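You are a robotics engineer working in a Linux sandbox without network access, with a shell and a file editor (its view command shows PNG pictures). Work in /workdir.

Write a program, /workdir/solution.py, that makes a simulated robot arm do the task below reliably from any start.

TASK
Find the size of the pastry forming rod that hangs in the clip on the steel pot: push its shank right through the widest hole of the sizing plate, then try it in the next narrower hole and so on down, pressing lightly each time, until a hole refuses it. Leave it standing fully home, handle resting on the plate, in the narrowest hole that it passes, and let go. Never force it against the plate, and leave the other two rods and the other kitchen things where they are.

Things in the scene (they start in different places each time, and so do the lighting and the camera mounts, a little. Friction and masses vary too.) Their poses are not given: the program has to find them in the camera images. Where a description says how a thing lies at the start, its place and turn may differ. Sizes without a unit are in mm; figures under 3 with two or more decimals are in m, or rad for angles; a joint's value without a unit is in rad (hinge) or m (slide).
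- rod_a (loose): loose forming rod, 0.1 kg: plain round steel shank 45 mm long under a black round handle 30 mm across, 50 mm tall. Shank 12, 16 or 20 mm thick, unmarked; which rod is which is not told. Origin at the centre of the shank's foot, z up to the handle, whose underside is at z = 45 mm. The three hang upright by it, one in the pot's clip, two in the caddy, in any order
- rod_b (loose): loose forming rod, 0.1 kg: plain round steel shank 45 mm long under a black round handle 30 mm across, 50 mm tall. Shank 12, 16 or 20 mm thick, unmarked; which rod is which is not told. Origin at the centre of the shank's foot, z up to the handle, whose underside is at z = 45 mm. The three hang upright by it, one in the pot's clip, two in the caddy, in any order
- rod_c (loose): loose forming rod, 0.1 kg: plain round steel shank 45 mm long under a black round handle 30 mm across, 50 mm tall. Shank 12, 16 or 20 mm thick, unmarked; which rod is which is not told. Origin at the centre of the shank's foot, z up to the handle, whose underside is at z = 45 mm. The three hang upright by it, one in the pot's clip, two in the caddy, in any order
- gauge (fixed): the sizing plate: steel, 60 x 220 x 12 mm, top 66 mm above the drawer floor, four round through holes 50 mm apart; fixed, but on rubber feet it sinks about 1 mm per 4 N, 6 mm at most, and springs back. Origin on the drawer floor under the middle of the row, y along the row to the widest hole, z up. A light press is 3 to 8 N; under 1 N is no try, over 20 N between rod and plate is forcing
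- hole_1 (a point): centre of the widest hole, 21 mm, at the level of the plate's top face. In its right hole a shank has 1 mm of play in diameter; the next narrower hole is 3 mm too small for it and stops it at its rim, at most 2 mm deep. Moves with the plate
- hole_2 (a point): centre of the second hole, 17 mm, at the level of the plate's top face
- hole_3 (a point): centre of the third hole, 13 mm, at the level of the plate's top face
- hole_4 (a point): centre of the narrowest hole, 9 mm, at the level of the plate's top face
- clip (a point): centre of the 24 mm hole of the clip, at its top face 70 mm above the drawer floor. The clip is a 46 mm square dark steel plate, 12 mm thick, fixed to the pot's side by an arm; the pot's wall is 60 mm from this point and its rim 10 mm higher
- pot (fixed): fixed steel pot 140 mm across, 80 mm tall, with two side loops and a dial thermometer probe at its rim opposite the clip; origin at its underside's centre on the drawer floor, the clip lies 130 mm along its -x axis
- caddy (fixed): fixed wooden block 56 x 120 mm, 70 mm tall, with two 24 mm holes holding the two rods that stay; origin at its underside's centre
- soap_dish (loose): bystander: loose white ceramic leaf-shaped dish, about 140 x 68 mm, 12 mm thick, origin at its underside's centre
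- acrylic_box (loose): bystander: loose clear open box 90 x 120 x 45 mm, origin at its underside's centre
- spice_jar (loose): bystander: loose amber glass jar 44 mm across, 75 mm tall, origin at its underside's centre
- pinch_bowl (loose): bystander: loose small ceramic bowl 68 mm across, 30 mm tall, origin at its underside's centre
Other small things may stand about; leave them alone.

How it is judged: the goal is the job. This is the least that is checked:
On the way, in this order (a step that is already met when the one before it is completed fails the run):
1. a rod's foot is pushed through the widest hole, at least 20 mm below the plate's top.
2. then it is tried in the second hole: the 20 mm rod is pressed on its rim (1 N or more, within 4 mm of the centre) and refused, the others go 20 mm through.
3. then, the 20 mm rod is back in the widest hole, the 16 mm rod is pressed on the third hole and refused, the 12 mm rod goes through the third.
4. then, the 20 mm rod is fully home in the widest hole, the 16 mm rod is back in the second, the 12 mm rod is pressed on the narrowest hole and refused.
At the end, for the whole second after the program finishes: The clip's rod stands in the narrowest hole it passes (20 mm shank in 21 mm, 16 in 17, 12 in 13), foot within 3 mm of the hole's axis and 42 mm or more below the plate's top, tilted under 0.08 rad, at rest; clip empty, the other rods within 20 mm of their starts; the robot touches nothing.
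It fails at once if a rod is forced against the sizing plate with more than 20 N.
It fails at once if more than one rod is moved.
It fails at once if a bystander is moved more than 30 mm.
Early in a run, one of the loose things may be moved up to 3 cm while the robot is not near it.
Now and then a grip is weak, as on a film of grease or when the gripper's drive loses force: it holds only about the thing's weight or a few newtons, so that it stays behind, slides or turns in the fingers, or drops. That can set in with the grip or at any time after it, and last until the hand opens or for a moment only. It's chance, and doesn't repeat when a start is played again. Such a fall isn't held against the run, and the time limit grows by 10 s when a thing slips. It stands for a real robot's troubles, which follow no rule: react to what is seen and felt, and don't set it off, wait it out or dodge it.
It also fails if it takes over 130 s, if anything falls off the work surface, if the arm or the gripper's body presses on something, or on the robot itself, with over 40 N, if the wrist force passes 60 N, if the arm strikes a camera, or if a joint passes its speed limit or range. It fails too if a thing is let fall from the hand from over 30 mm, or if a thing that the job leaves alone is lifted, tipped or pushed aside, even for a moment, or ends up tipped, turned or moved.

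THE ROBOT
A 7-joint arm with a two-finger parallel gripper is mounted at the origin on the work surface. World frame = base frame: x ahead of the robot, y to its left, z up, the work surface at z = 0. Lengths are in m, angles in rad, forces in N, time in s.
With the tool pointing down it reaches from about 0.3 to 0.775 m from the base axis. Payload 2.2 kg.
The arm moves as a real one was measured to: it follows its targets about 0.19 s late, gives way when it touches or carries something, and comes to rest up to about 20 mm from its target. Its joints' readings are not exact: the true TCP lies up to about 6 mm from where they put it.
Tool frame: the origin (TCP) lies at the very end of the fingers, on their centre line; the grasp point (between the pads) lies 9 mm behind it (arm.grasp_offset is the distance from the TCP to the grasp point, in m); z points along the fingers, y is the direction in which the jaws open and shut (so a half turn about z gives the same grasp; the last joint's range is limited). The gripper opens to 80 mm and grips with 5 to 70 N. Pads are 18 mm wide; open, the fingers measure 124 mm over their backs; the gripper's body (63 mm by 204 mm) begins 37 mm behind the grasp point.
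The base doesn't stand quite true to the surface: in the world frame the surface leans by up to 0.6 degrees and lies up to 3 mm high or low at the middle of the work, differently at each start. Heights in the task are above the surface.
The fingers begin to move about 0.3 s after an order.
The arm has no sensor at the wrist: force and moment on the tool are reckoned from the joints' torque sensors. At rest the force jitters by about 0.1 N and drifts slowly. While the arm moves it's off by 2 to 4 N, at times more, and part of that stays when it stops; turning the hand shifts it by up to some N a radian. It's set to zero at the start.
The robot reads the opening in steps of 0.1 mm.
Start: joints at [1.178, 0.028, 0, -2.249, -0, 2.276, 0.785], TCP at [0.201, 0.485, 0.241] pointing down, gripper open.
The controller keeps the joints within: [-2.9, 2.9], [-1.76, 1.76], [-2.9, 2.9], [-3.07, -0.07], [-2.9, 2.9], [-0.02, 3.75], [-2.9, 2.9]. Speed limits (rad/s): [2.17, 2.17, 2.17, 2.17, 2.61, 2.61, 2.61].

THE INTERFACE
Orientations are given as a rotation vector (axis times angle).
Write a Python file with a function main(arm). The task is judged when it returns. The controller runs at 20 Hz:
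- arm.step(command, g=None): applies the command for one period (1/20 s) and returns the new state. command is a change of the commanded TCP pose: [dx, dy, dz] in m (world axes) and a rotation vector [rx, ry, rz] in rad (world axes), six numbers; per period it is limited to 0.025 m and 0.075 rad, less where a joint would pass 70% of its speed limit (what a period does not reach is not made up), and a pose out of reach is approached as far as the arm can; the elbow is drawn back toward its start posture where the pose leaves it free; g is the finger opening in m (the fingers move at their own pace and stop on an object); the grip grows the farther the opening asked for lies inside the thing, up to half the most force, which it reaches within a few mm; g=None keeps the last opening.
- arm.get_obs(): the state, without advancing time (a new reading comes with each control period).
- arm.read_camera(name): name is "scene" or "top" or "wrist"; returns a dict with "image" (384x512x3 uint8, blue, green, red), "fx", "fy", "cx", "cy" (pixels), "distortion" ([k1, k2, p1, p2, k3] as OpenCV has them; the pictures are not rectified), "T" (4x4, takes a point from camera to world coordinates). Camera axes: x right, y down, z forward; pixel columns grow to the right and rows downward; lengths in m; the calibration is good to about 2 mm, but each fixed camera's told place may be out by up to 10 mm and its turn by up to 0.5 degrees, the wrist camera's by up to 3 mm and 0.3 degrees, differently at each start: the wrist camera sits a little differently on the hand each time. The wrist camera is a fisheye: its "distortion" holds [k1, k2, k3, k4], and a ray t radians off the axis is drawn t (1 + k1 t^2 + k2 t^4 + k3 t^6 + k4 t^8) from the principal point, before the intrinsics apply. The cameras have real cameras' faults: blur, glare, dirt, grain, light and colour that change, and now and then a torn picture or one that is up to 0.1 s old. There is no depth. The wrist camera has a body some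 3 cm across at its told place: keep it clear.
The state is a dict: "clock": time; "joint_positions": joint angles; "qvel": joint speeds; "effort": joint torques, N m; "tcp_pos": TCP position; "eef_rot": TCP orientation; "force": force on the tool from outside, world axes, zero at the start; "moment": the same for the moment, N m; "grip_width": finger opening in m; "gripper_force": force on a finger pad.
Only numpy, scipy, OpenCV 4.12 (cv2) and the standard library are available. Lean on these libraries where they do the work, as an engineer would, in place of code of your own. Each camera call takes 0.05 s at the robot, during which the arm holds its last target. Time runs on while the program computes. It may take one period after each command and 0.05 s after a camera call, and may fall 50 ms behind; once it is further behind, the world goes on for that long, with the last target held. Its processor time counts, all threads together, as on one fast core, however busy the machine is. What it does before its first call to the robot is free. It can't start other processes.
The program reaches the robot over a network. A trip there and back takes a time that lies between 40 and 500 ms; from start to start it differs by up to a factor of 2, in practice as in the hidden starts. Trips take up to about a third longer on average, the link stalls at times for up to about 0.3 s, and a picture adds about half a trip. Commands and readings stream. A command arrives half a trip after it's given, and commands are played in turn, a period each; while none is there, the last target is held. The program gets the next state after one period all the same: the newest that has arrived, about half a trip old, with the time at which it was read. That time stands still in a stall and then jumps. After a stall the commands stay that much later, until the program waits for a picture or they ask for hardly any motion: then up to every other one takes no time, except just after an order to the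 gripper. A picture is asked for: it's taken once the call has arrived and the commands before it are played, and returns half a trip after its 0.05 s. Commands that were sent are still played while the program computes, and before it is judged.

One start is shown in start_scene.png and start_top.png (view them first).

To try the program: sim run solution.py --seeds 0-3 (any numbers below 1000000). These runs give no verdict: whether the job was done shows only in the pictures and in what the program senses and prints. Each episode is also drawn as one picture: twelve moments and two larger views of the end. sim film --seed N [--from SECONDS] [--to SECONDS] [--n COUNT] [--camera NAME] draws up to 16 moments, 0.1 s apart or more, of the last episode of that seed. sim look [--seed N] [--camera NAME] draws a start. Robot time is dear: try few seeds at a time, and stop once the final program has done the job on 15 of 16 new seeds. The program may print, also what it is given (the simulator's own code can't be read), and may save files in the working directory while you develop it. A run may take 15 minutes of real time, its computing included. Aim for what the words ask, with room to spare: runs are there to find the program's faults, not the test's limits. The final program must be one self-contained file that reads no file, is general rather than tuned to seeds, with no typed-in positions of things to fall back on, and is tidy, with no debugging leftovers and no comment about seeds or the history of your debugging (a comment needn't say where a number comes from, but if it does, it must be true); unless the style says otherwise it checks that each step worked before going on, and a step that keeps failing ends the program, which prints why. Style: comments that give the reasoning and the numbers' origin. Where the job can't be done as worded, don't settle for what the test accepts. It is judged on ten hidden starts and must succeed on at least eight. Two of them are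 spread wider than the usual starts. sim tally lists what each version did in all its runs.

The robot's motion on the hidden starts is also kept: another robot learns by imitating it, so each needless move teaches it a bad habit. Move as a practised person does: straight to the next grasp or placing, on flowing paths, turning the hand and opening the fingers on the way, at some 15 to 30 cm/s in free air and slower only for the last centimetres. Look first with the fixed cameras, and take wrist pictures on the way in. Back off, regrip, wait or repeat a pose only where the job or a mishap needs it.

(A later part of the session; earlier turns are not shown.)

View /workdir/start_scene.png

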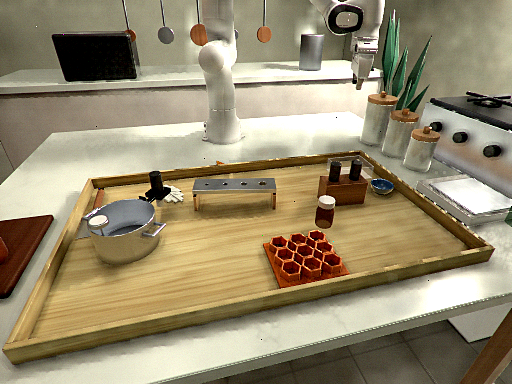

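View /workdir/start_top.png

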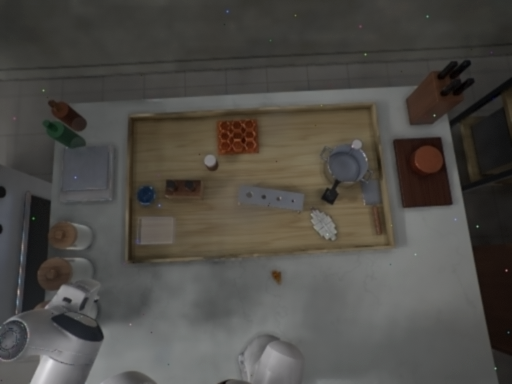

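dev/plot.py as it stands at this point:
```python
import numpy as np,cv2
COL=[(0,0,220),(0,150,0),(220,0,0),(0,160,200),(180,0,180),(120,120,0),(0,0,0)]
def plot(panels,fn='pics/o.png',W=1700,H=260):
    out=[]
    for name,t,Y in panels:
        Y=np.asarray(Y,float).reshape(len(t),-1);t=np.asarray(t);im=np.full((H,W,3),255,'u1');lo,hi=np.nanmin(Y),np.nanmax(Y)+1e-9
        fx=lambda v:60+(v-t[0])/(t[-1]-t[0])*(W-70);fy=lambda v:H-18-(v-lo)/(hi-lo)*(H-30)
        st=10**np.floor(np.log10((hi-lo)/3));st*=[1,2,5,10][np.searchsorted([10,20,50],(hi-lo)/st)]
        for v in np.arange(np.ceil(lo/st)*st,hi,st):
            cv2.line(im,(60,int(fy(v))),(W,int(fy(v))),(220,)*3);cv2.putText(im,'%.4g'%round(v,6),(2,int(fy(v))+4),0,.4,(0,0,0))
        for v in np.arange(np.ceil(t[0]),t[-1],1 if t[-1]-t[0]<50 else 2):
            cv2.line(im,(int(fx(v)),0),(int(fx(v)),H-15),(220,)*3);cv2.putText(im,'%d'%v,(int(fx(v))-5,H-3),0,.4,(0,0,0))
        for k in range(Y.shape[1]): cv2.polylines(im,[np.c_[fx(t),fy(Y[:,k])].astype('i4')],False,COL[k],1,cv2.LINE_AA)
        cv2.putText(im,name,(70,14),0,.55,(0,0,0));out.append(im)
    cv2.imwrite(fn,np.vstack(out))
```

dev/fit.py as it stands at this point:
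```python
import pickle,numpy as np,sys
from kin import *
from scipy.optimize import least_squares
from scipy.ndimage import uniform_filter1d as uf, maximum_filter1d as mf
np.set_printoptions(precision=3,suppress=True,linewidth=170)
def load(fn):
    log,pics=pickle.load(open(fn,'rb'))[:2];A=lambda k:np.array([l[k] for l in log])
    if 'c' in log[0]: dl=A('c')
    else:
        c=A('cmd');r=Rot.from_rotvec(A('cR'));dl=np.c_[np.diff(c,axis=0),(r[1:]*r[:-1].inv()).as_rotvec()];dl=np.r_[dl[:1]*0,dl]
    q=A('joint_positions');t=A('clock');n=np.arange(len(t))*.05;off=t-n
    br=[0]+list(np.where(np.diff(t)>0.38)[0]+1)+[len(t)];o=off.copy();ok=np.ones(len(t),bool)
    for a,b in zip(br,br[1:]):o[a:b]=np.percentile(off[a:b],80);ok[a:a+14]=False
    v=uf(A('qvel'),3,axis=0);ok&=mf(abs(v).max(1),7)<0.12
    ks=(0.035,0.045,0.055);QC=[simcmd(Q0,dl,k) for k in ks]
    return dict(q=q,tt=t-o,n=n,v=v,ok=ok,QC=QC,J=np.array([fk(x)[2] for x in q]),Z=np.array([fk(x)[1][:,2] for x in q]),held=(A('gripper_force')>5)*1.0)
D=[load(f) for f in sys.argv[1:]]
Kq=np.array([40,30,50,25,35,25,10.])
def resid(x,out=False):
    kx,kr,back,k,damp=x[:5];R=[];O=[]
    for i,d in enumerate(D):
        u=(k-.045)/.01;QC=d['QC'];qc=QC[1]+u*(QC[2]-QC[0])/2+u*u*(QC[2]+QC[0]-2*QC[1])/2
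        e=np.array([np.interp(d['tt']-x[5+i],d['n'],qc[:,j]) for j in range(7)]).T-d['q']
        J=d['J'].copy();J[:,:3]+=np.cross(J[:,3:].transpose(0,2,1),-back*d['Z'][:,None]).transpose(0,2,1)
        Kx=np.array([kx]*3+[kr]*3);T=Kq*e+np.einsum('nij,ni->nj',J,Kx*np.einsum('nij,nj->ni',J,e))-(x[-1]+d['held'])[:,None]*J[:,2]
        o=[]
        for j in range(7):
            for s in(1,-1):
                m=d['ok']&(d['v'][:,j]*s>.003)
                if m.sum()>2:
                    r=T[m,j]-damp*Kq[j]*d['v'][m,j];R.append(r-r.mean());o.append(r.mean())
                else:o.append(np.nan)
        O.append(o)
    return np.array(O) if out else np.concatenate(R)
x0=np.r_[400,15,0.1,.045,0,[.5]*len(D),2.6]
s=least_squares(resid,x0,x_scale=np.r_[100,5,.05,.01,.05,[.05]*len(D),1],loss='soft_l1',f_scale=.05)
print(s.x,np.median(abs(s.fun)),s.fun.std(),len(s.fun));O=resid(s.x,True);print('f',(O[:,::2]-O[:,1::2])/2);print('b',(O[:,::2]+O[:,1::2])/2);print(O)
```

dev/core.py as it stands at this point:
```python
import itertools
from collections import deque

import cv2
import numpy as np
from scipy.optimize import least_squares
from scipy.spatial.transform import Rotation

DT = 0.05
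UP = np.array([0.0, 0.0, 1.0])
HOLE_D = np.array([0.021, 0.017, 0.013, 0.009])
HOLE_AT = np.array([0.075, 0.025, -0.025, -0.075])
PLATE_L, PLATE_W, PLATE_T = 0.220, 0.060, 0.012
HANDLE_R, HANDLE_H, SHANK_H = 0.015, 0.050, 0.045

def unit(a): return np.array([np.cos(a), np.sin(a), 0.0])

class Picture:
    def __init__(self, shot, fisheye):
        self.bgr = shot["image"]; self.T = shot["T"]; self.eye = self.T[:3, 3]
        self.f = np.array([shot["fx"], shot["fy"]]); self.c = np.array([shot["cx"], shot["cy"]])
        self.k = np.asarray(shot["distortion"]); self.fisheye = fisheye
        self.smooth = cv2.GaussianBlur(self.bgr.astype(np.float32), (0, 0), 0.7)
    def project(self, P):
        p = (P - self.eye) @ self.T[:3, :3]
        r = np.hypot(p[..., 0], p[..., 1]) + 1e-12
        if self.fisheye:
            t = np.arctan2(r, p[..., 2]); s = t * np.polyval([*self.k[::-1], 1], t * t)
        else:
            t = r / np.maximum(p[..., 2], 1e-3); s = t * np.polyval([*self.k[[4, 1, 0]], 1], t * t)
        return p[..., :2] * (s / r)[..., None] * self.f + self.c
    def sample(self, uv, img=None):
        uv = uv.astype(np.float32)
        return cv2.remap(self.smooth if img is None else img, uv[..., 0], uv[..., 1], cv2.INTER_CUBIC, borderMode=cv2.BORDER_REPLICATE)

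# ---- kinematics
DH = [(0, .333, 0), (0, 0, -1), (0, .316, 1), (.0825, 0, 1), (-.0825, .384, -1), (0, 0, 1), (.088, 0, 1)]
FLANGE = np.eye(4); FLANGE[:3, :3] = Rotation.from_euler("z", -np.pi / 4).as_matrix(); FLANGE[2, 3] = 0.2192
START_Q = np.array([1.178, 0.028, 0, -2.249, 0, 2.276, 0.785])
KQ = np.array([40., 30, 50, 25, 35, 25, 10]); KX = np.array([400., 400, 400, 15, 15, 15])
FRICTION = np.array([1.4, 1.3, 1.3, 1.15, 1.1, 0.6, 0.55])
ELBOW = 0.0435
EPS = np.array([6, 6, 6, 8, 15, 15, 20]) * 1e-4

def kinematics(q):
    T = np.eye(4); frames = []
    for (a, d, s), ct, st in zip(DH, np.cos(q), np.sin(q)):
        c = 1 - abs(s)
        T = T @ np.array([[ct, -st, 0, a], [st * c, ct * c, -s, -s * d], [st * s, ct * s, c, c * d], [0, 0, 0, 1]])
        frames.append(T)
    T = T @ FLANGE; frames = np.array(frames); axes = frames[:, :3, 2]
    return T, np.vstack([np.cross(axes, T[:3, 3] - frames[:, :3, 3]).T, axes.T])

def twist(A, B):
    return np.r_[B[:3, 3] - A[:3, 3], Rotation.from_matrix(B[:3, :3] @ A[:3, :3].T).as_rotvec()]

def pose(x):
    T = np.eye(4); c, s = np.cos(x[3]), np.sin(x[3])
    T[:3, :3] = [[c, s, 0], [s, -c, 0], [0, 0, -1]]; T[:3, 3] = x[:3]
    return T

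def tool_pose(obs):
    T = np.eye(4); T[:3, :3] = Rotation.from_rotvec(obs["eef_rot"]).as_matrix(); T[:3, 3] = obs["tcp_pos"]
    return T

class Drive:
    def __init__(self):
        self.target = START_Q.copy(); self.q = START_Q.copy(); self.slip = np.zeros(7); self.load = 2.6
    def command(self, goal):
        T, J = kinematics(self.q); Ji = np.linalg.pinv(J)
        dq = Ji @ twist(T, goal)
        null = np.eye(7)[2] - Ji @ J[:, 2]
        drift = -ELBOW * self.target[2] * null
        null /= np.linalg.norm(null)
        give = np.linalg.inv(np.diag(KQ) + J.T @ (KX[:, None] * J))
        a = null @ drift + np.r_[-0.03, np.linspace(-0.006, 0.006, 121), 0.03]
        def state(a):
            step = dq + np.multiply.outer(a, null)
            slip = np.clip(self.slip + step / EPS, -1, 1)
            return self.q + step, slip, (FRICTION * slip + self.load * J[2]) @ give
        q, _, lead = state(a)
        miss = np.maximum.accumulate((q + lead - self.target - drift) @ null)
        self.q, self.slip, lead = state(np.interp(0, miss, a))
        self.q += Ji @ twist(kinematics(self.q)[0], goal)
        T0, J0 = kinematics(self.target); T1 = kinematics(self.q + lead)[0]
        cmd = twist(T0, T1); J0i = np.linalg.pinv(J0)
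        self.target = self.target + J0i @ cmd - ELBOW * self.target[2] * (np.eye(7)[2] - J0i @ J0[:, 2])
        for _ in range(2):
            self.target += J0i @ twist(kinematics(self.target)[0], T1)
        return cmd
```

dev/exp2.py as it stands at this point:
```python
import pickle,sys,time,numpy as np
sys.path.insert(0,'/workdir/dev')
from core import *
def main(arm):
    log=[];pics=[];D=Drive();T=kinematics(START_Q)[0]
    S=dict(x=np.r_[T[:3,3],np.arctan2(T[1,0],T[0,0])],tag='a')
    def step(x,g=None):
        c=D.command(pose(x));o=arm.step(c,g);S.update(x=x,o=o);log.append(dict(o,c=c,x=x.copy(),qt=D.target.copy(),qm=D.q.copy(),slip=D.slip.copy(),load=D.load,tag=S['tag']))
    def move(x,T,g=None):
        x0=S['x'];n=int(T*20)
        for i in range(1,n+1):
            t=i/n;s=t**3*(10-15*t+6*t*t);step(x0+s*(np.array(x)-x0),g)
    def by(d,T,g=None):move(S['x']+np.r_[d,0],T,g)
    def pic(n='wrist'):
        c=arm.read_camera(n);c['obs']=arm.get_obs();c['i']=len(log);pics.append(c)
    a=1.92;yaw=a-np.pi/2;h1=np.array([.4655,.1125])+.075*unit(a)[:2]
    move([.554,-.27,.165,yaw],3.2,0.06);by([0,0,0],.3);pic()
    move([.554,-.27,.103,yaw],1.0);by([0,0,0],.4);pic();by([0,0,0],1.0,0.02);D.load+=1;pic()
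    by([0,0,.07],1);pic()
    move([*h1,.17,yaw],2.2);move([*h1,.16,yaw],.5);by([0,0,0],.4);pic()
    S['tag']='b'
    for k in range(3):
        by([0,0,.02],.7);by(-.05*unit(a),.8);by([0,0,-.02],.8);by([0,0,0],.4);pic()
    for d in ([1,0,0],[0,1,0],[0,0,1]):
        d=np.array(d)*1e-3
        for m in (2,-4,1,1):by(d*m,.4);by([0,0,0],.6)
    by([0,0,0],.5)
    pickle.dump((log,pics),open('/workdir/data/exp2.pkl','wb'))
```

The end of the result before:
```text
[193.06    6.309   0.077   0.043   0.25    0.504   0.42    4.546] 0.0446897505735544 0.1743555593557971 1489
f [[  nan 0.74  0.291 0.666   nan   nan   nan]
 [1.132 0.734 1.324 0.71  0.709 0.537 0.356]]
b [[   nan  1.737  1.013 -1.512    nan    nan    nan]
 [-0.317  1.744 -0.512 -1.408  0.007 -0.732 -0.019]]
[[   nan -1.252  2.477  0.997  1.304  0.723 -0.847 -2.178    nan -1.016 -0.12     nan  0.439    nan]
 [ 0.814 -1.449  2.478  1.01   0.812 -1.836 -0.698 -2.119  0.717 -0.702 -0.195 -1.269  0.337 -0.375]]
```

```bash
cd /workdir; sed -i 's/R.append(r-r.mean())/R.append((r-r.mean())*100\/(Kq[j]+np.mean(J[m,:,j]**2@Kx)))/' dev/fit.py; cat >> dev/fit.py <<'E'
for kx,kr,back in((400,15,0),(400,15,.112),(750,15,0),(750,15,.112),(750,15,.219),(400,15,.219)):
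    f=lambda y:resid(np.r_[kx,kr,back,y])
    s=least_squares(f,x0[3:],x_scale=np.r_[.01,.05,[.05]*len(D),1],loss='soft_l1',f_scale=.05);print(kx,kr,back,s.x*np.r_[10,[1]*(len(s.x)-1)],round(s.cost,2),np.median(abs(s.fun)).round(4))
E
python3 dev/fit.py data/exp1.pkl data/exp2.pkl
```

```text
[412.472  15.269   0.081   0.044   0.184   0.552   0.42    3.554] 0.03781951706626177 0.1690689982480009 1489
f [[  nan 1.25  0.159 0.927   nan   nan   nan]
 [1.229 1.253 1.447 1.121 0.733 0.584 0.51 ]]
b [[   nan  0.312  1.038 -0.639    nan    nan    nan]
 [-0.675  0.55  -0.909 -0.531 -0.034 -0.492 -0.023]]
[[   nan -1.512  1.562 -0.938  1.197  0.879  0.288 -1.566    nan -1.06   0.201    nan  0.575    nan]
 [ 0.554 -1.905  1.803 -0.703  0.538 -2.355  0.591 -1.652  0.699 -0.766  0.092 -1.076  0.487 -0.534]]
400 15 0 [0.444 0.21  0.564 0.439 1.665] 5.39 0.0444
400 15 0.112 [0.438 0.18  0.548 0.417 3.768] 4.93 0.0349
750 15 0 [0.456 0.217 0.582 0.456 3.18 ] 6.41 0.0616
750 15 0.112 [0.453 0.188 0.565 0.454 3.736] 5.63 0.0477
750 15 0.219 [0.44  0.084 0.566 0.454 5.284] 7.69 0.0552
400 15 0.219 [0.436 0.155 0.561 0.418 4.234] 6.62 0.0361
```

```bash
cd /workdir; cat > dev/vis.py <<'E'
from core import *
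CLIP_W, CLIP_T = 0.046, 0.012

def circle(radius, z, n, x=0.0):
    a = np.arange(n) * 2 * np.pi / n
    out = np.c_[np.cos(a), np.sin(a), np.zeros(n)]
    return out * radius + [x, 0, z], np.cross(UP, out), out

def line(a, b, n):
    a, b = np.array(a), np.array(b)
    return np.linspace(a, b, n), np.tile((b - a) / np.linalg.norm(b - a), (n, 1))

def slab_outline(length, width, thick, eye, step):
    edges = []
    for out, far, half in ((unit(k * np.pi / 2), *((length, width) if k % 2 == 0 else (width, length))) for k in range(4)):
        along = np.cross(UP, out) * (half / 2 - 0.003)
        mid = out * far / 2 - UP * thick * (eye @ out > far / 2)
        edges.append(line(mid - along, mid + along, int(half / step)))
    return edges

def cylinder_outline(radius, z0, z1, eye, n):
    d = np.hypot(*eye[:2]); edges = []
    for side in (-1, 1):
        p = radius * unit(np.arctan2(eye[1], eye[0]) + side * np.arccos(min(radius / d, 1)))
        edges.append(line(p + UP * z0, p + UP * z1, n))
    P, T, out = circle(radius, z0, 32)
    near = out @ eye > radius
    return edges + [(P[near], T[near])]

def behind(P, eye, radius, z0, z1):
    d = eye - P
    t = np.clip(-np.sum(P[:, :2] * d[:, :2], 1) / np.sum(d[:, :2] ** 2, 1), np.maximum((z0 - P[:, 2]) / d[:, 2], 0), (z1 - P[:, 2]) / d[:, 2])
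    return np.linalg.norm((P + t[:, None] * d)[:, :2], axis=1) < radius

def join(edges):
    return np.vstack([e[0] for e in edges]), np.vstack([e[1] for e in edges])

def frame(p):
    return Rotation.from_euler("zxy", [p[3], p[4], p[5]]).as_matrix()

def place(p, P): return P @ frame(p).T + p[:3]
def local(p, P): return (P - p[:3]) @ frame(p)

def plate_edges(eye, holes=True, outline=True):
    edges = slab_outline(PLATE_L, PLATE_W, PLATE_T, eye, 0.007) if outline else []
    for d, x in zip(HOLE_D, HOLE_AT):
        edges.append(circle(d / 2, 0, int(d * 1800), x))
    return join(edges)

def handle_edges(eye):
    return join(cylinder_outline(HANDLE_R, 0, HANDLE_H, eye, 14) + [circle(HANDLE_R, HANDLE_H, 36)])

def clip_edges(eye):
    P, T = join(slab_outline(CLIP_W, CLIP_W, CLIP_T, eye, 0.003))
    seen = ~behind(P, eye, HANDLE_R + 0.002, 0, HANDLE_H) & ~((P[:, 0] > 0.022) & (abs(P[:, 1]) < 0.012))
    return join([(P[seen], T[seen]), handle_edges(eye)])

def rod_edges(eye, shank):
    P, T = join(cylinder_outline(shank / 2, -SHANK_H, -0.02, eye, 16))
    seen = ~behind(P, eye, HANDLE_R + 0.001, 0, HANDLE_H)
    return join([(P[seen], T[seen]), handle_edges(eye)])

def normals(pic, p, P, T):
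    uv = pic.project(place(p, P)); t = pic.project(place(p, P + 1e-4 * T)) - uv
    t /= np.linalg.norm(t, axis=1, keepdims=True)
    return uv, t[:, ::-1] * [1, -1], t

def jacobian(pic, p, P):
    uv = pic.project(place(p, P))
    return np.stack([(pic.project(place(p + 1e-5 * e, P)) - uv) / 1e-5 for e in np.eye(6)], -1)

def profiles(pic, uv, n, t, reach):
    s = np.arange(-reach - 0.5, reach + 0.6, 0.5)
    rows = uv[:, None] + s[:, None] * n[:, None]
    colour = sum(pic.sample(rows + k * t[:, None]) for k in (-1, 0, 1)) / 3
    return s[1:-1], np.linalg.norm(colour[:, 2:] - colour[:, :-2], axis=2)

EDGE = 12.0
def search(pic, p, P, T, grids):
    uv, n, t = normals(pic, p, P, T)
    J = jacobian(pic, p, P).astype(np.float32)
    steps = np.array(list(itertools.product(*grids)), np.float32)
    at = uv.astype(np.float32)[None] + np.einsum("nik,gk->gni", J[:, :, :steps.shape[1]], steps, optimize=True)
    blur = cv2.GaussianBlur(pic.smooth, (0, 0), 1.0)
    gx, gy = cv2.Sobel(blur, -1, 1, 0, scale=1 / 8), cv2.Sobel(blur, -1, 0, 1, scale=1 / 8)
    xx, xy, yy = (gx * gx).sum(2), (gx * gy).sum(2), (gy * gy).sum(2)
    tensor = np.dstack([xx - yy, 2 * xy]) / (xx + yy + (EDGE / 2) ** 2)[..., None]
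    g = cv2.remap(tensor, np.ascontiguousarray(at), None, cv2.INTER_NEAREST)
    score = g.reshape(len(steps), -1) @ np.c_[n[:, 0] ** 2 - n[:, 1] ** 2, 2 * n[:, 0] * n[:, 1]].ravel().astype(np.float32) / len(P)
    best = p.copy(); best[:steps.shape[1]] += steps[score.argmax()]
    return best, score.max()

def refine(pic, p, P, T, prior, sigma, reaches=(3, 2, 1.5)):
    for reach in reaches:
        uv, n, t = normals(pic, p, P, T)
        s, g = profiles(pic, uv, n, t, reach + 0.5)
        peak = (g[:, 1:-1] >= g[:, :-2]) & (g[:, 1:-1] > g[:, 2:])
        i = np.argmax(peak * g[:, 1:-1] * np.exp(-0.5 * (s[1:-1] / reach) ** 2), 1) + 1
        a, b, c = (g[np.arange(len(g)), i + k] for k in (-1, 0, 1))
        off = s[i] + 0.25 * np.clip((a - c) / np.minimum(a - 2 * b + c, -1e-6), -1, 1)
        w = peak.any(1) * b ** 2 / (b ** 2 + EDGE ** 2)
        A = np.einsum("ni,nik->nk", n, jacobian(pic, p, P)); step = np.zeros(6)
        for _ in range(6):
            r = off - A @ step
            k = np.sqrt(w / (1 + (r / (reach / 4)) ** 2))[:, None] / 1.0
            step = np.linalg.lstsq(np.vstack([k * A, np.diag(1 / sigma)]), np.r_[k[:, 0] * off, (prior - p) / sigma], rcond=None)[0]
        p = p + step
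    return p, w * (abs(off - A @ step) < 0.7)

def draw(pic, p, P, good, box=None, z=5):
    uv = pic.project(place(p, P)); im = cv2.resize(pic.bgr, None, fx=z, fy=z, interpolation=cv2.INTER_CUBIC)
    for u, g in zip(uv, good): cv2.circle(im, tuple(((u + .5) * z - .5).round().astype(int)), 1, (0, int(255 * g), int(255 * (1 - g))), -1)
    x, y, w, h = box; return im[y * z:(y + h) * z, x * z:(x + w) * z]
E
cat > dev/t1.py <<'E'
import pickle,time
from vis import *
np.set_printoptions(precision=4,suppress=True,linewidth=150)
log,pics=pickle.load(open('data/exp2.pkl','rb'));ims=[]
r=lambda a,s:np.arange(-a,a+s/2,s)
for c in pics[:2]:
    pic=Picture(c,True);p0=np.array([.54,-.252,.078,-.12,0,0]);t=time.time()
    P,T=clip_edges(local(p0,pic.eye));p,s=search(pic,p0,P,T,[r(.03,.002),r(.03,.002),r(.006,.006),r(.24,.12)])
    for _ in range(2):
        P,T=clip_edges(local(p,pic.eye));p,g=refine(pic,p,P,T,p0,np.array([1,1,.005,1,.005,.005]))
    print('clip',p,s,g.mean(),time.time()-t);ims.append(draw(pic,p,P,g,(200,160,120,160),4))
for c in pics[2:]:
    pic=Picture(c,True);H=tool_pose(c['obs']);p0=np.r_[H[:3,3]+H[:3,2]*.024,0,0,0];p=p0
    for _ in range(2):
        P,T=rod_edges(local(p,pic.eye),.012);ok=pic.project(place(p,P))[:,1]<305;P,T=P[ok],T[ok];p,g=refine(pic,p,P,T,p0,np.array([.01,.01,.01,1e-4,.02,.02]))
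    print('rod',(place(p,np.array([[0,0,0],[0,0,-.045]]))-H[:3,3])@H[:3,:3]*1e3,p[4:],g.mean()) ;ims.append(draw(pic,p,P,g,(200,160,120,160),4))
im2=[]
for c in pics[4:]+pickle.load(open('data/exp1.pkl','rb'))[1][:1]:
    pic=Picture(c,True);p0=np.array([.452,.124,.074,1.92,0,0]);t=time.time()
    P,T=plate_edges(local(p0,pic.eye));p,s=search(pic,p0,P,T,[r(.03,.002),r(.03,.002),r(.006,.004),r(.06,.03)])
    H=tool_pose(c['obs']);rod=np.r_[H[:3,3]+H[:3,2]*.024,0,0,0]
    for _ in range(2):
        P,T=plate_edges(local(p,pic.eye));W=local(rod,place(p,P));e=local(rod,pic.eye);ok=~behind(W,e,.018,0,.05)&~behind(W,e,.009,-.047,0);P,T=P[ok],T[ok]
        p,g=refine(pic,p,P,T,p0,np.array([1,1,.01,1,.01,.01]))
    print('plate',p,s,g.mean(),time.time()-t);im2.append(draw(pic,p,P,g,(136,150,240,100),4))
cv2.imwrite('pics/o.png',np.vstack([np.hstack(ims[:4]),np.hstack(im2[:2]),np.hstack(im2[2:4])]))
E
python3 dev/t1.py
```

View /workdir/pics/o.png

```text
clip [ 0.5517 -0.2715  0.0756 -0.0852 -0.0041  0.0003] 0.6009581 0.70228964 0.33035755157470703
clip [ 0.5529 -0.2698  0.078  -0.085  -0.0036 -0.    ] 0.6034203 0.51542306 0.19571566581726074
rod [[ 0.0789 -1.6567 24.9167]
 [ 0.1957 -1.421  69.9159]] [-0.0072 -0.01  ] 0.2546731
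rod [[-1.4513 -1.4744 31.1862]
 [-1.6886 -1.3468 76.1854]] [-0.0092 -0.0056] 0.5188391
rod [[-1.5133 -2.2984 25.4047]
 [-2.0053 -2.1083 70.4016]] [-0.0102  0.0055] 0.39790264
rod [[-1.5314 -1.0715 25.5958]
 [-1.8149 -0.8378 70.5943]] [0.0005 0.005 ] 0.372411
rod [[-1.4793 -1.1476 25.6593]
 [-1.5953 -0.9308 70.6586]] [-0.0007  0.0001] 0.33985433
rod [[-1.5988 -0.9036 25.7529]
 [-1.5675 -0.7198 70.7525]] [ 0.0015 -0.0035] 0.34399948
plate [ 0.4643  0.1157  0.076   1.9425 -0.0023 -0.0038] 0.6716726 0.7076645 0.5420286655426025
plate [ 0.4637  0.1148  0.0754  1.94   -0.0052 -0.005 ] 0.65573406 0.76259863 0.43677520751953125
plate [ 0.463   0.1134  0.0741  1.9303  0.0009 -0.0003] 0.6512652 0.5187272 0.28585147857666016
plate [ 0.4619  0.1129  0.0732  1.9297 -0.0025 -0.0009] 0.64148366 0.6080449 0.20207977294921875
plate [ 0.4652  0.1141  0.075   1.9347 -0.0068 -0.0028] 0.7247124 0.67878205 0.25652360916137695
```

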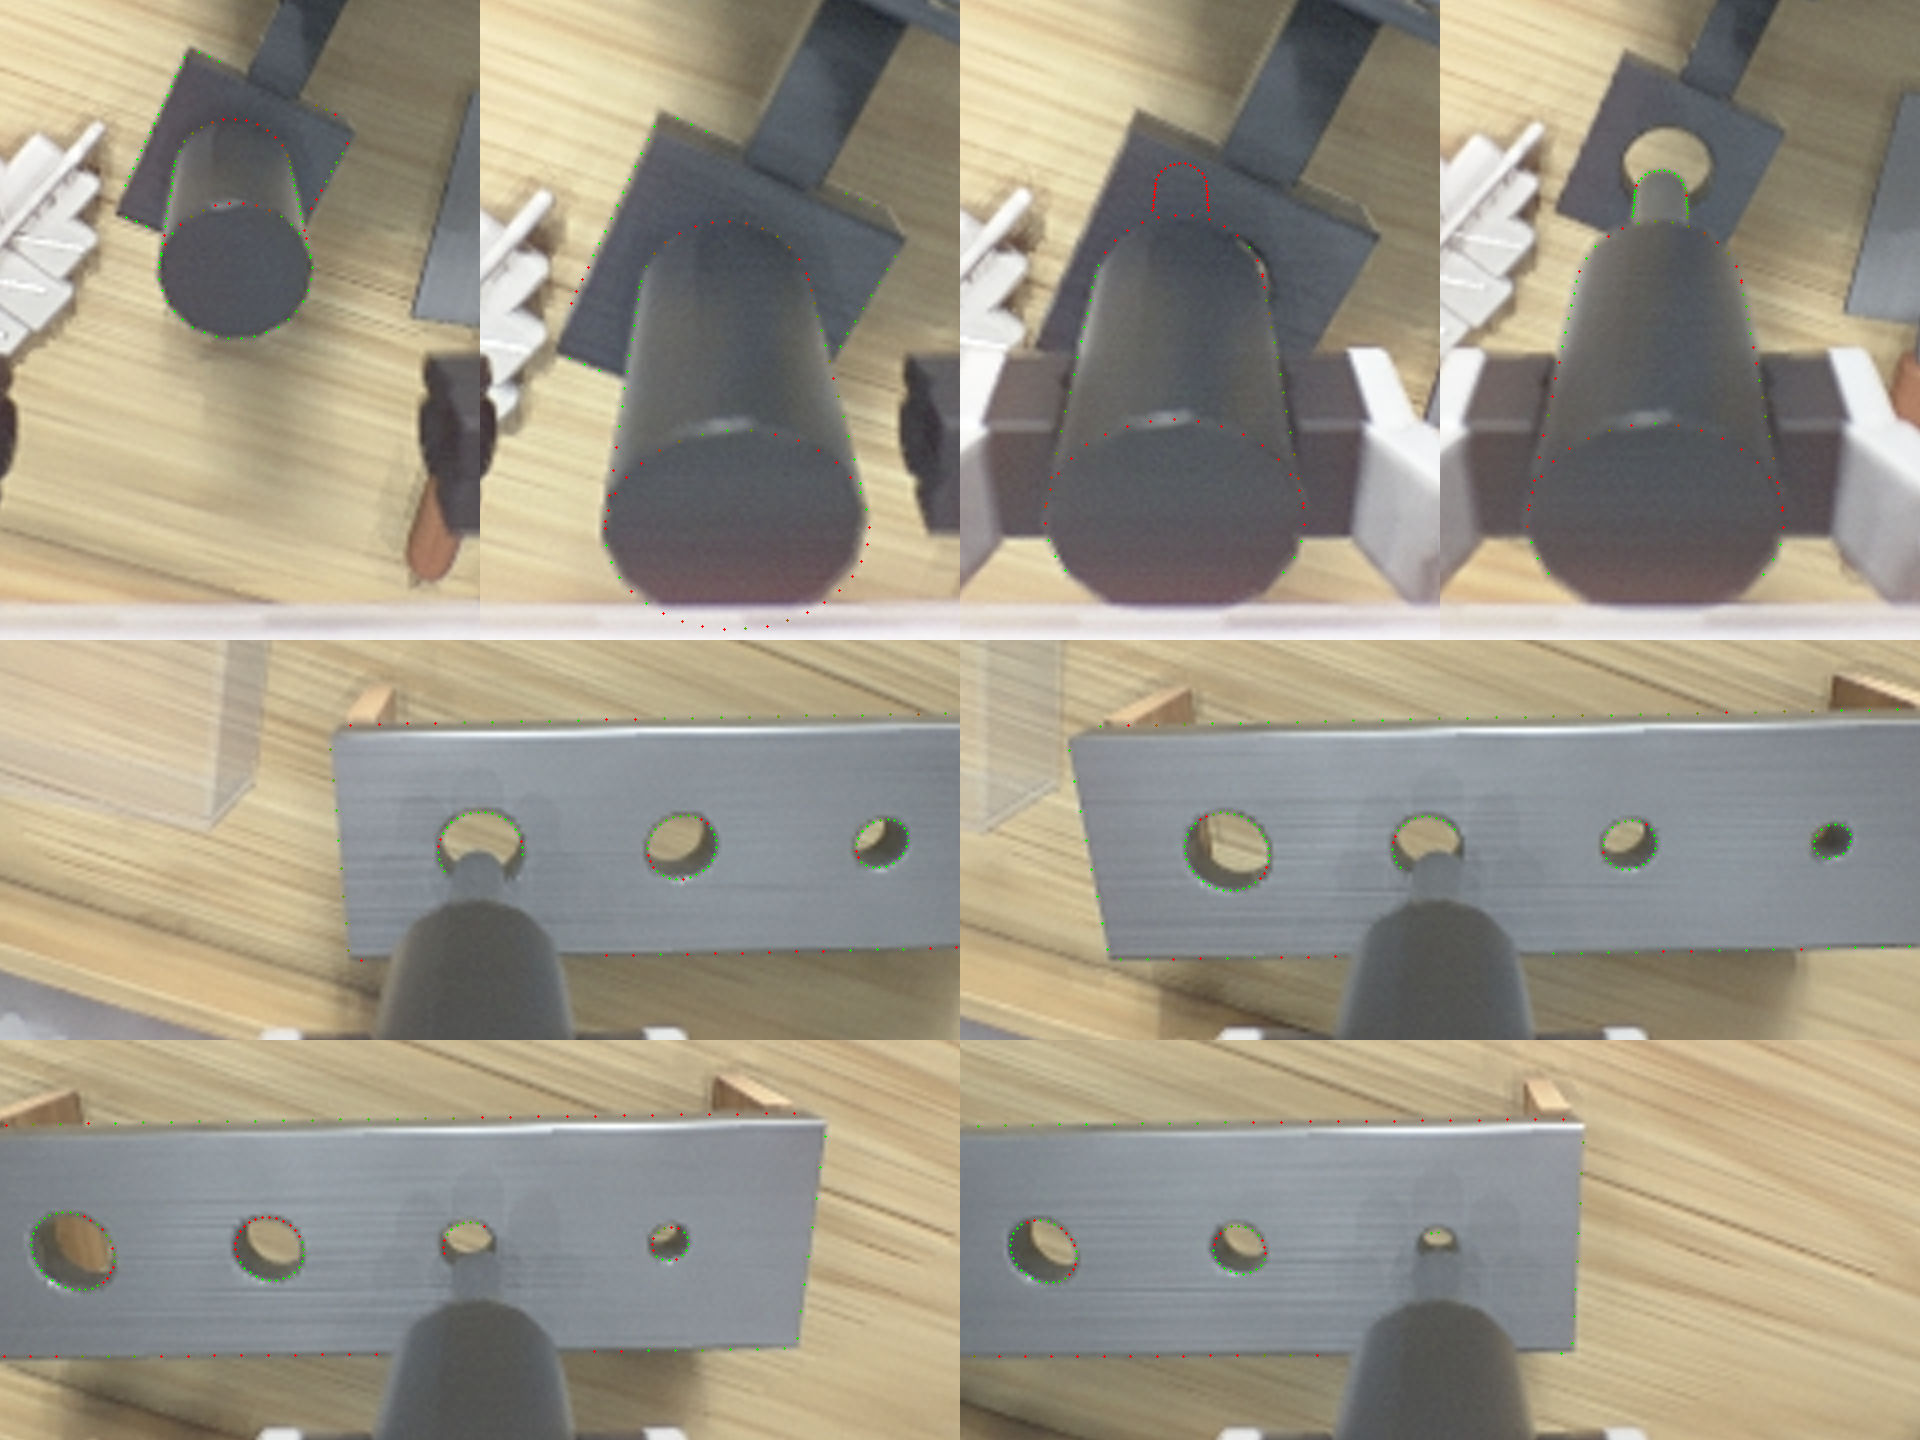

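```bash
cd /workdir; python3 - <<'E'
s=open('dev/core.py').read()
s=s.replace("give = np.linalg.inv(np.diag(KQ) + J.T @ (KX[:, None] * J))","F = J.copy(); F[:3] += np.cross(J[3:].T, -0.112 * T[:3, 2]).T\n        give = np.linalg.inv(np.diag(KQ) + F.T @ (KX[:, None] * F))")
s=s.replace("self.load * J[2])","self.load * J[2] + BIAS)").replace("FRICTION = np.array([1.4, 1.3, 1.3, 1.15, 1.1, 0.6, 0.55])","FRICTION = np.array([1.2, 1.2, 1.3, 1.05, .75, 0.55, 0.5]); BIAS=np.array([0,0,0,0,0,-.3,0])")
open('dev/core.py','w').write(s)
E
cat > dev/exp3.py <<'E'
import pickle,sys,time,numpy as np
sys.path.insert(0,'/workdir/dev')
from core import *
def main(arm):
    log=[];pics=[];D=Drive();T=kinematics(START_Q)[0]
    S=dict(x=np.r_[T[:3,3],np.arctan2(T[1,0],T[0,0])],tag='a')
    def step(x,g=None):
        c=D.command(pose(x));o=arm.step(c,g);S.update(x=x,o=o);log.append(dict(o,c=c,x=x.copy(),qt=D.target.copy(),qm=D.q.copy(),slip=D.slip.copy(),load=D.load,tag=S['tag']))
    def move(x,T,g=None):
        x0=S['x'];n=int(T*20)
        for i in range(1,n+1):
            t=i/n;s=t**3*(10-15*t+6*t*t);step(x0+s*(np.array(x)-x0),g)
    def by(d,T,g=None):move(S['x']+np.r_[d,0],T,g)
    move([.53,.08,.18,0],2.5);by([0,0,0],1.5)
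    for d in ([0,0,1],[1,0,0],[0,1,0]):
        d=np.array(d)*1e-3
        for m in (15,-15,-15,15):by(d*m,1.0)
    by([0,0,0],.7)
    pickle.dump((log,pics),open('/workdir/data/exp3_%d.pkl'%(time.time()*1000%1e7),'wb'))
E
sim run dev/exp3.py --seeds 2-5 | grep -v drawn; sed -i '/^for kx,kr/,$d' dev/fit.py;  python3 dev/fit.py data/exp3_*.pkl
cat > dev/a6.py <<'E'
import pickle,numpy as np,glob
from plot import plot
from core import *
P=[]
for f in sorted(glob.glob('data/exp3_*')):
    log,pics=pickle.load(open(f,'rb'));A=lambda k,L=log:np.array([l[k] for l in L])[65:]
    x=A('x')[:,:3];n=np.arange(len(x))*.05;P.append((f,n,np.c_[x-x[-1],A('tcp_pos')-x[-1]]*1e3))
plot(P,H=400)
E
python3 dev/a6.py
```

View /workdir/pics/o.png

```text
seed 2: ran (18.27 s)
  peaks (forces smoothed over 0.04 s; joint_speed as a share of its limit): {'wrist_N': 0.92, 'joint_speed': 0.23}
seed 3: ran (18.18 s)
  peaks (forces smoothed over 0.04 s; joint_speed as a share of its limit): {'wrist_N': 1.02, 'joint_speed': 0.23}
seed 4: ran (18.24 s)
  peaks (forces smoothed over 0.04 s; joint_speed as a share of its limit): {'wrist_N': 0.93, 'joint_speed': 0.23}
seed 5: ran (18.21 s)
  peaks (forces smoothed over 0.04 s; joint_speed as a share of its limit): {'wrist_N': 0.91, 'joint_speed': 0.23}
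4 run
[304.254  14.303   0.105   0.037   0.1     0.577   0.515   0.649   0.636   7.409] 0.05898583549507912 0.1973221190935609 5415
f [[0.847 1.19  0.714 0.973   nan 0.708 0.482]
 [1.016 1.137 0.7   0.928   nan 0.703 0.506]
 [0.774 1.18  0.627 0.976   nan 0.709 0.477]
 [0.737 1.21  0.668 1.017   nan 0.711 0.497]]
b [[-0.421  2.713  0.38  -2.483    nan -0.872  0.048]
 [-0.216  2.71   0.404 -2.47     nan -0.874  0.034]
 [-0.477  2.72   0.466 -2.472    nan -0.873  0.051]
 [-0.533  2.719  0.432 -2.503    nan -0.875  0.028]]
[[ 0.425 -1.268  3.903  1.523  1.094 -0.334 -1.51  -3.456    nan -0.82  -0.164 -1.58   0.53  -0.434]
 [ 0.8   -1.232  3.847  1.573  1.104 -0.296 -1.542 -3.398    nan -0.81  -0.171 -1.577  0.54  -0.473]
 [ 0.298 -1.251  3.899  1.54   1.092 -0.161 -1.496 -3.448    nan -0.823 -0.164 -1.581  0.528 -0.427]
 [ 0.205 -1.27   3.929  1.509  1.1   -0.236 -1.486 -3.52     nan -0.825 -0.164 -1.586  0.525 -0.469]]
```

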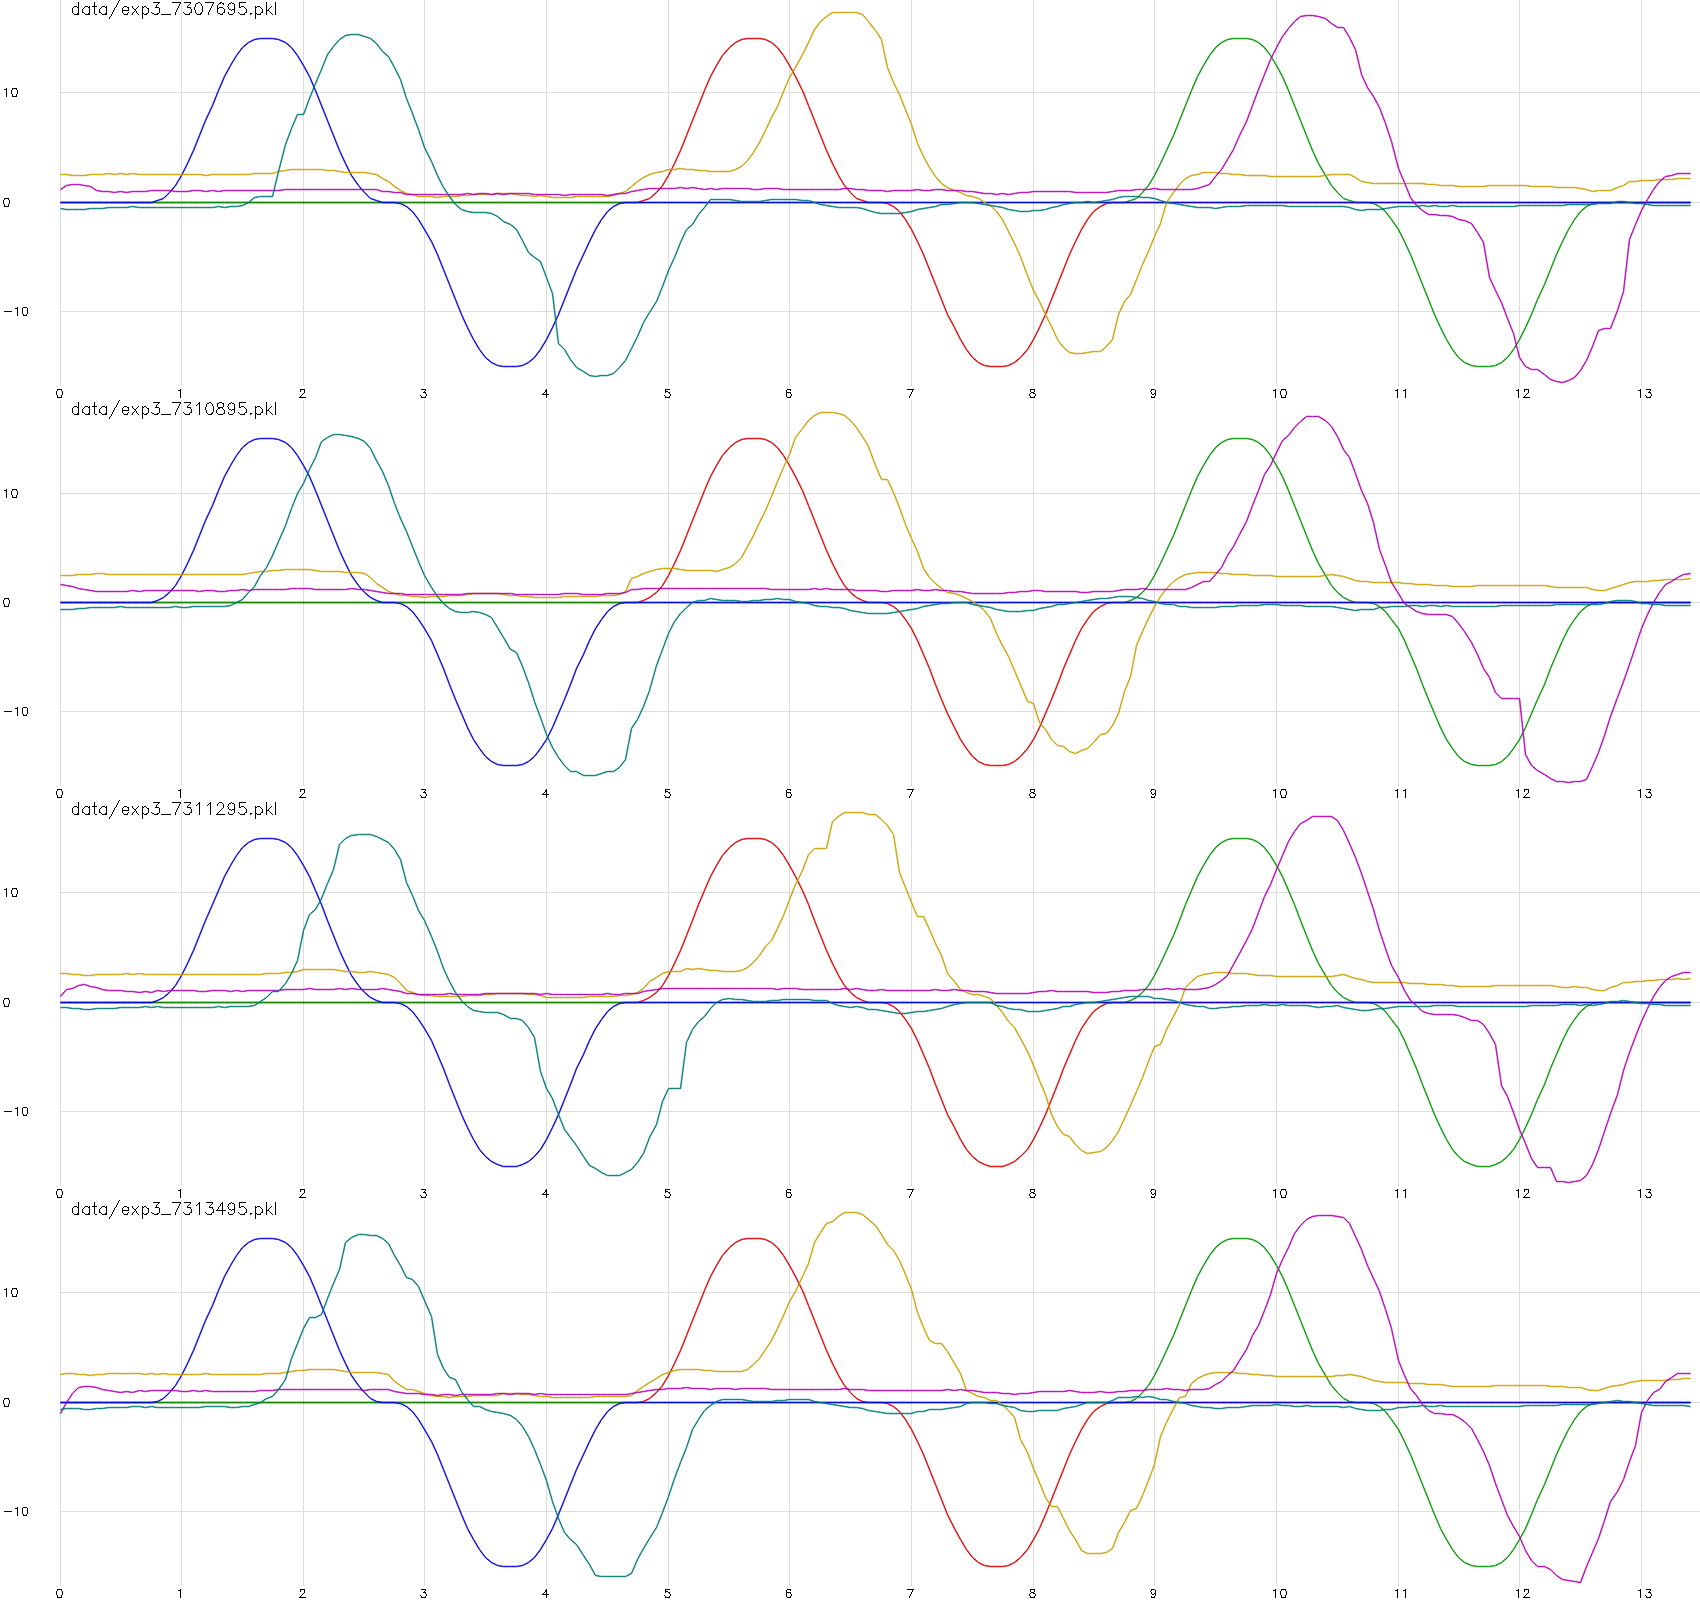

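```bash
cd /workdir; cat > dev/fit2.py <<'E'
import sys
fs=sys.argv[1:];sys.argv=sys.argv[:1]
exec(open('dev/fit.py').read().split("D=[load")[0].replace("<0.12","<0.06"))
D=[load(f) for f in fs];Kq=np.array([40,30,50,25,35,25,10.]);N=len(D)
def resid(x,out=False):
    kx,kr,back,k,damp,dx,ld=x[:7];f=x[7:14];b=x[14:21];R=[];O=[]
    for i,d in enumerate(D):
        u=(k-.045)/.01;QC=d['QC'];qc=QC[1]+u*(QC[2]-QC[0])/2+u*u*(QC[2]+QC[0]-2*QC[1])/2
        e=np.array([np.interp(d['tt']-x[21+i],d['n'],qc[:,j]) for j in range(7)]).T-d['q']
        J=d['J'].copy();J[:,:3]+=np.cross(J[:,3:].transpose(0,2,1),-back*d['Z'][:,None]).transpose(0,2,1)
        Kx=np.array([kx]*3+[kr]*3);T=Kq*(e-damp*d['v'])+np.einsum('nij,ni->nj',J,Kx*np.einsum('nij,nj->ni',J,e-dx*d['v']))-(ld+d['held'])[:,None]*d['J'][:,2]-b-f*np.sign(d['v'])
        m=d['ok'][:,None]&(abs(d['v'])>.003);Kd=Kq+np.einsum('nij,i->nj',J**2,Kx)
        R.append((T*100/Kd)[m]);O.append([np.median(T[m[:,j]&(d['v'][:,j]*s>0),j]) if (m[:,j]&(d['v'][:,j]*s>0)).any() else np.nan for j in range(7) for s in (1,-1)])
    return np.array(O) if out else np.concatenate(R)
x0=np.r_[400,15,.112,.044,.15,.1,2.6,[1]*7,[0]*7,[.5]*N];sc=np.r_[100,5,.05,.01,.05,.05,1,[.3]*14,[.05]*N]
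for fix in ([],[0,1,2]):
    fr=np.array([i for i in range(len(x0)) if i not in fix])
    def full(y):x=x0.copy();x[fr]=y;return x
    s=least_squares(lambda y:resid(full(y)),x0[fr],x_scale=sc[fr],loss='soft_l1',f_scale=.03);x=full(s.x)
    print(x[:7]*[1,1,1,10,1,1,1],'\nf',x[7:14],'\nb',x[14:21],x[21:],s.cost,np.median(abs(s.fun)));print(resid(x,True).round(2))
E
python3 dev/fit2.py data/exp1.pkl data/exp2.pkl data/exp3_731[01]*
```

```text
[527.392  20.746   0.116   0.404   0.076   0.093   2.468] 
f [0.995 1.426 0.65  1.034 1.564 0.763 0.637] 
b [-0.545 -0.563  0.407 -0.01   0.663 -0.356  0.012] [0.482 0.396 0.508 0.608] 5.821757073738707 0.056163767896298344
[[  nan  0.2   0.03 -0.31 -0.1    nan  0.01 -0.02   nan -0.01  0.04   nan  0.01   nan]
 [  nan -0.66  0.02  0.07 -0.72   nan  0.44  0.48   nan -0.03  0.1   0.13 -0.06 -0.07]
 [ 0.29 -0.06 -0.01  0.01  0.33 -0.07 -0.08  0.01   nan  0.03 -0.01 -0.    0.01 -0.  ]
 [-0.09 -0.15 -0.01  0.01  0.31  0.04 -0.11  0.01   nan -0.   -0.02 -0.01 -0.    0.  ]]
[400.     15.      0.112   0.403   0.089   0.075   2.547] 
f [0.903 1.229 0.658 0.945 0.957 0.721 0.537] 
b [-0.543 -0.136  0.463 -0.296  0.05  -0.403  0.03 ] [0.453 0.395 0.505 0.606] 6.022696298723691 0.05451879102604451
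[[  nan  0.18  0.03 -0.16 -0.09   nan -0.   -0.     nan -0.    0.01   nan  0.01   nan]
 [  nan -0.52  0.06  0.15 -0.58   nan  0.3   0.36   nan  0.    0.05  0.04 -0.05 -0.05]
 [ 0.24 -0.08 -0.05 -0.    0.3  -0.06 -0.03  0.     nan  0.01 -0.01 -0.    0.   -0.  ]
 [-0.06 -0.09 -0.05  0.    0.28  0.06 -0.05 -0.     nan -0.   -0.   -0.   -0.01 -0.  ]]
```

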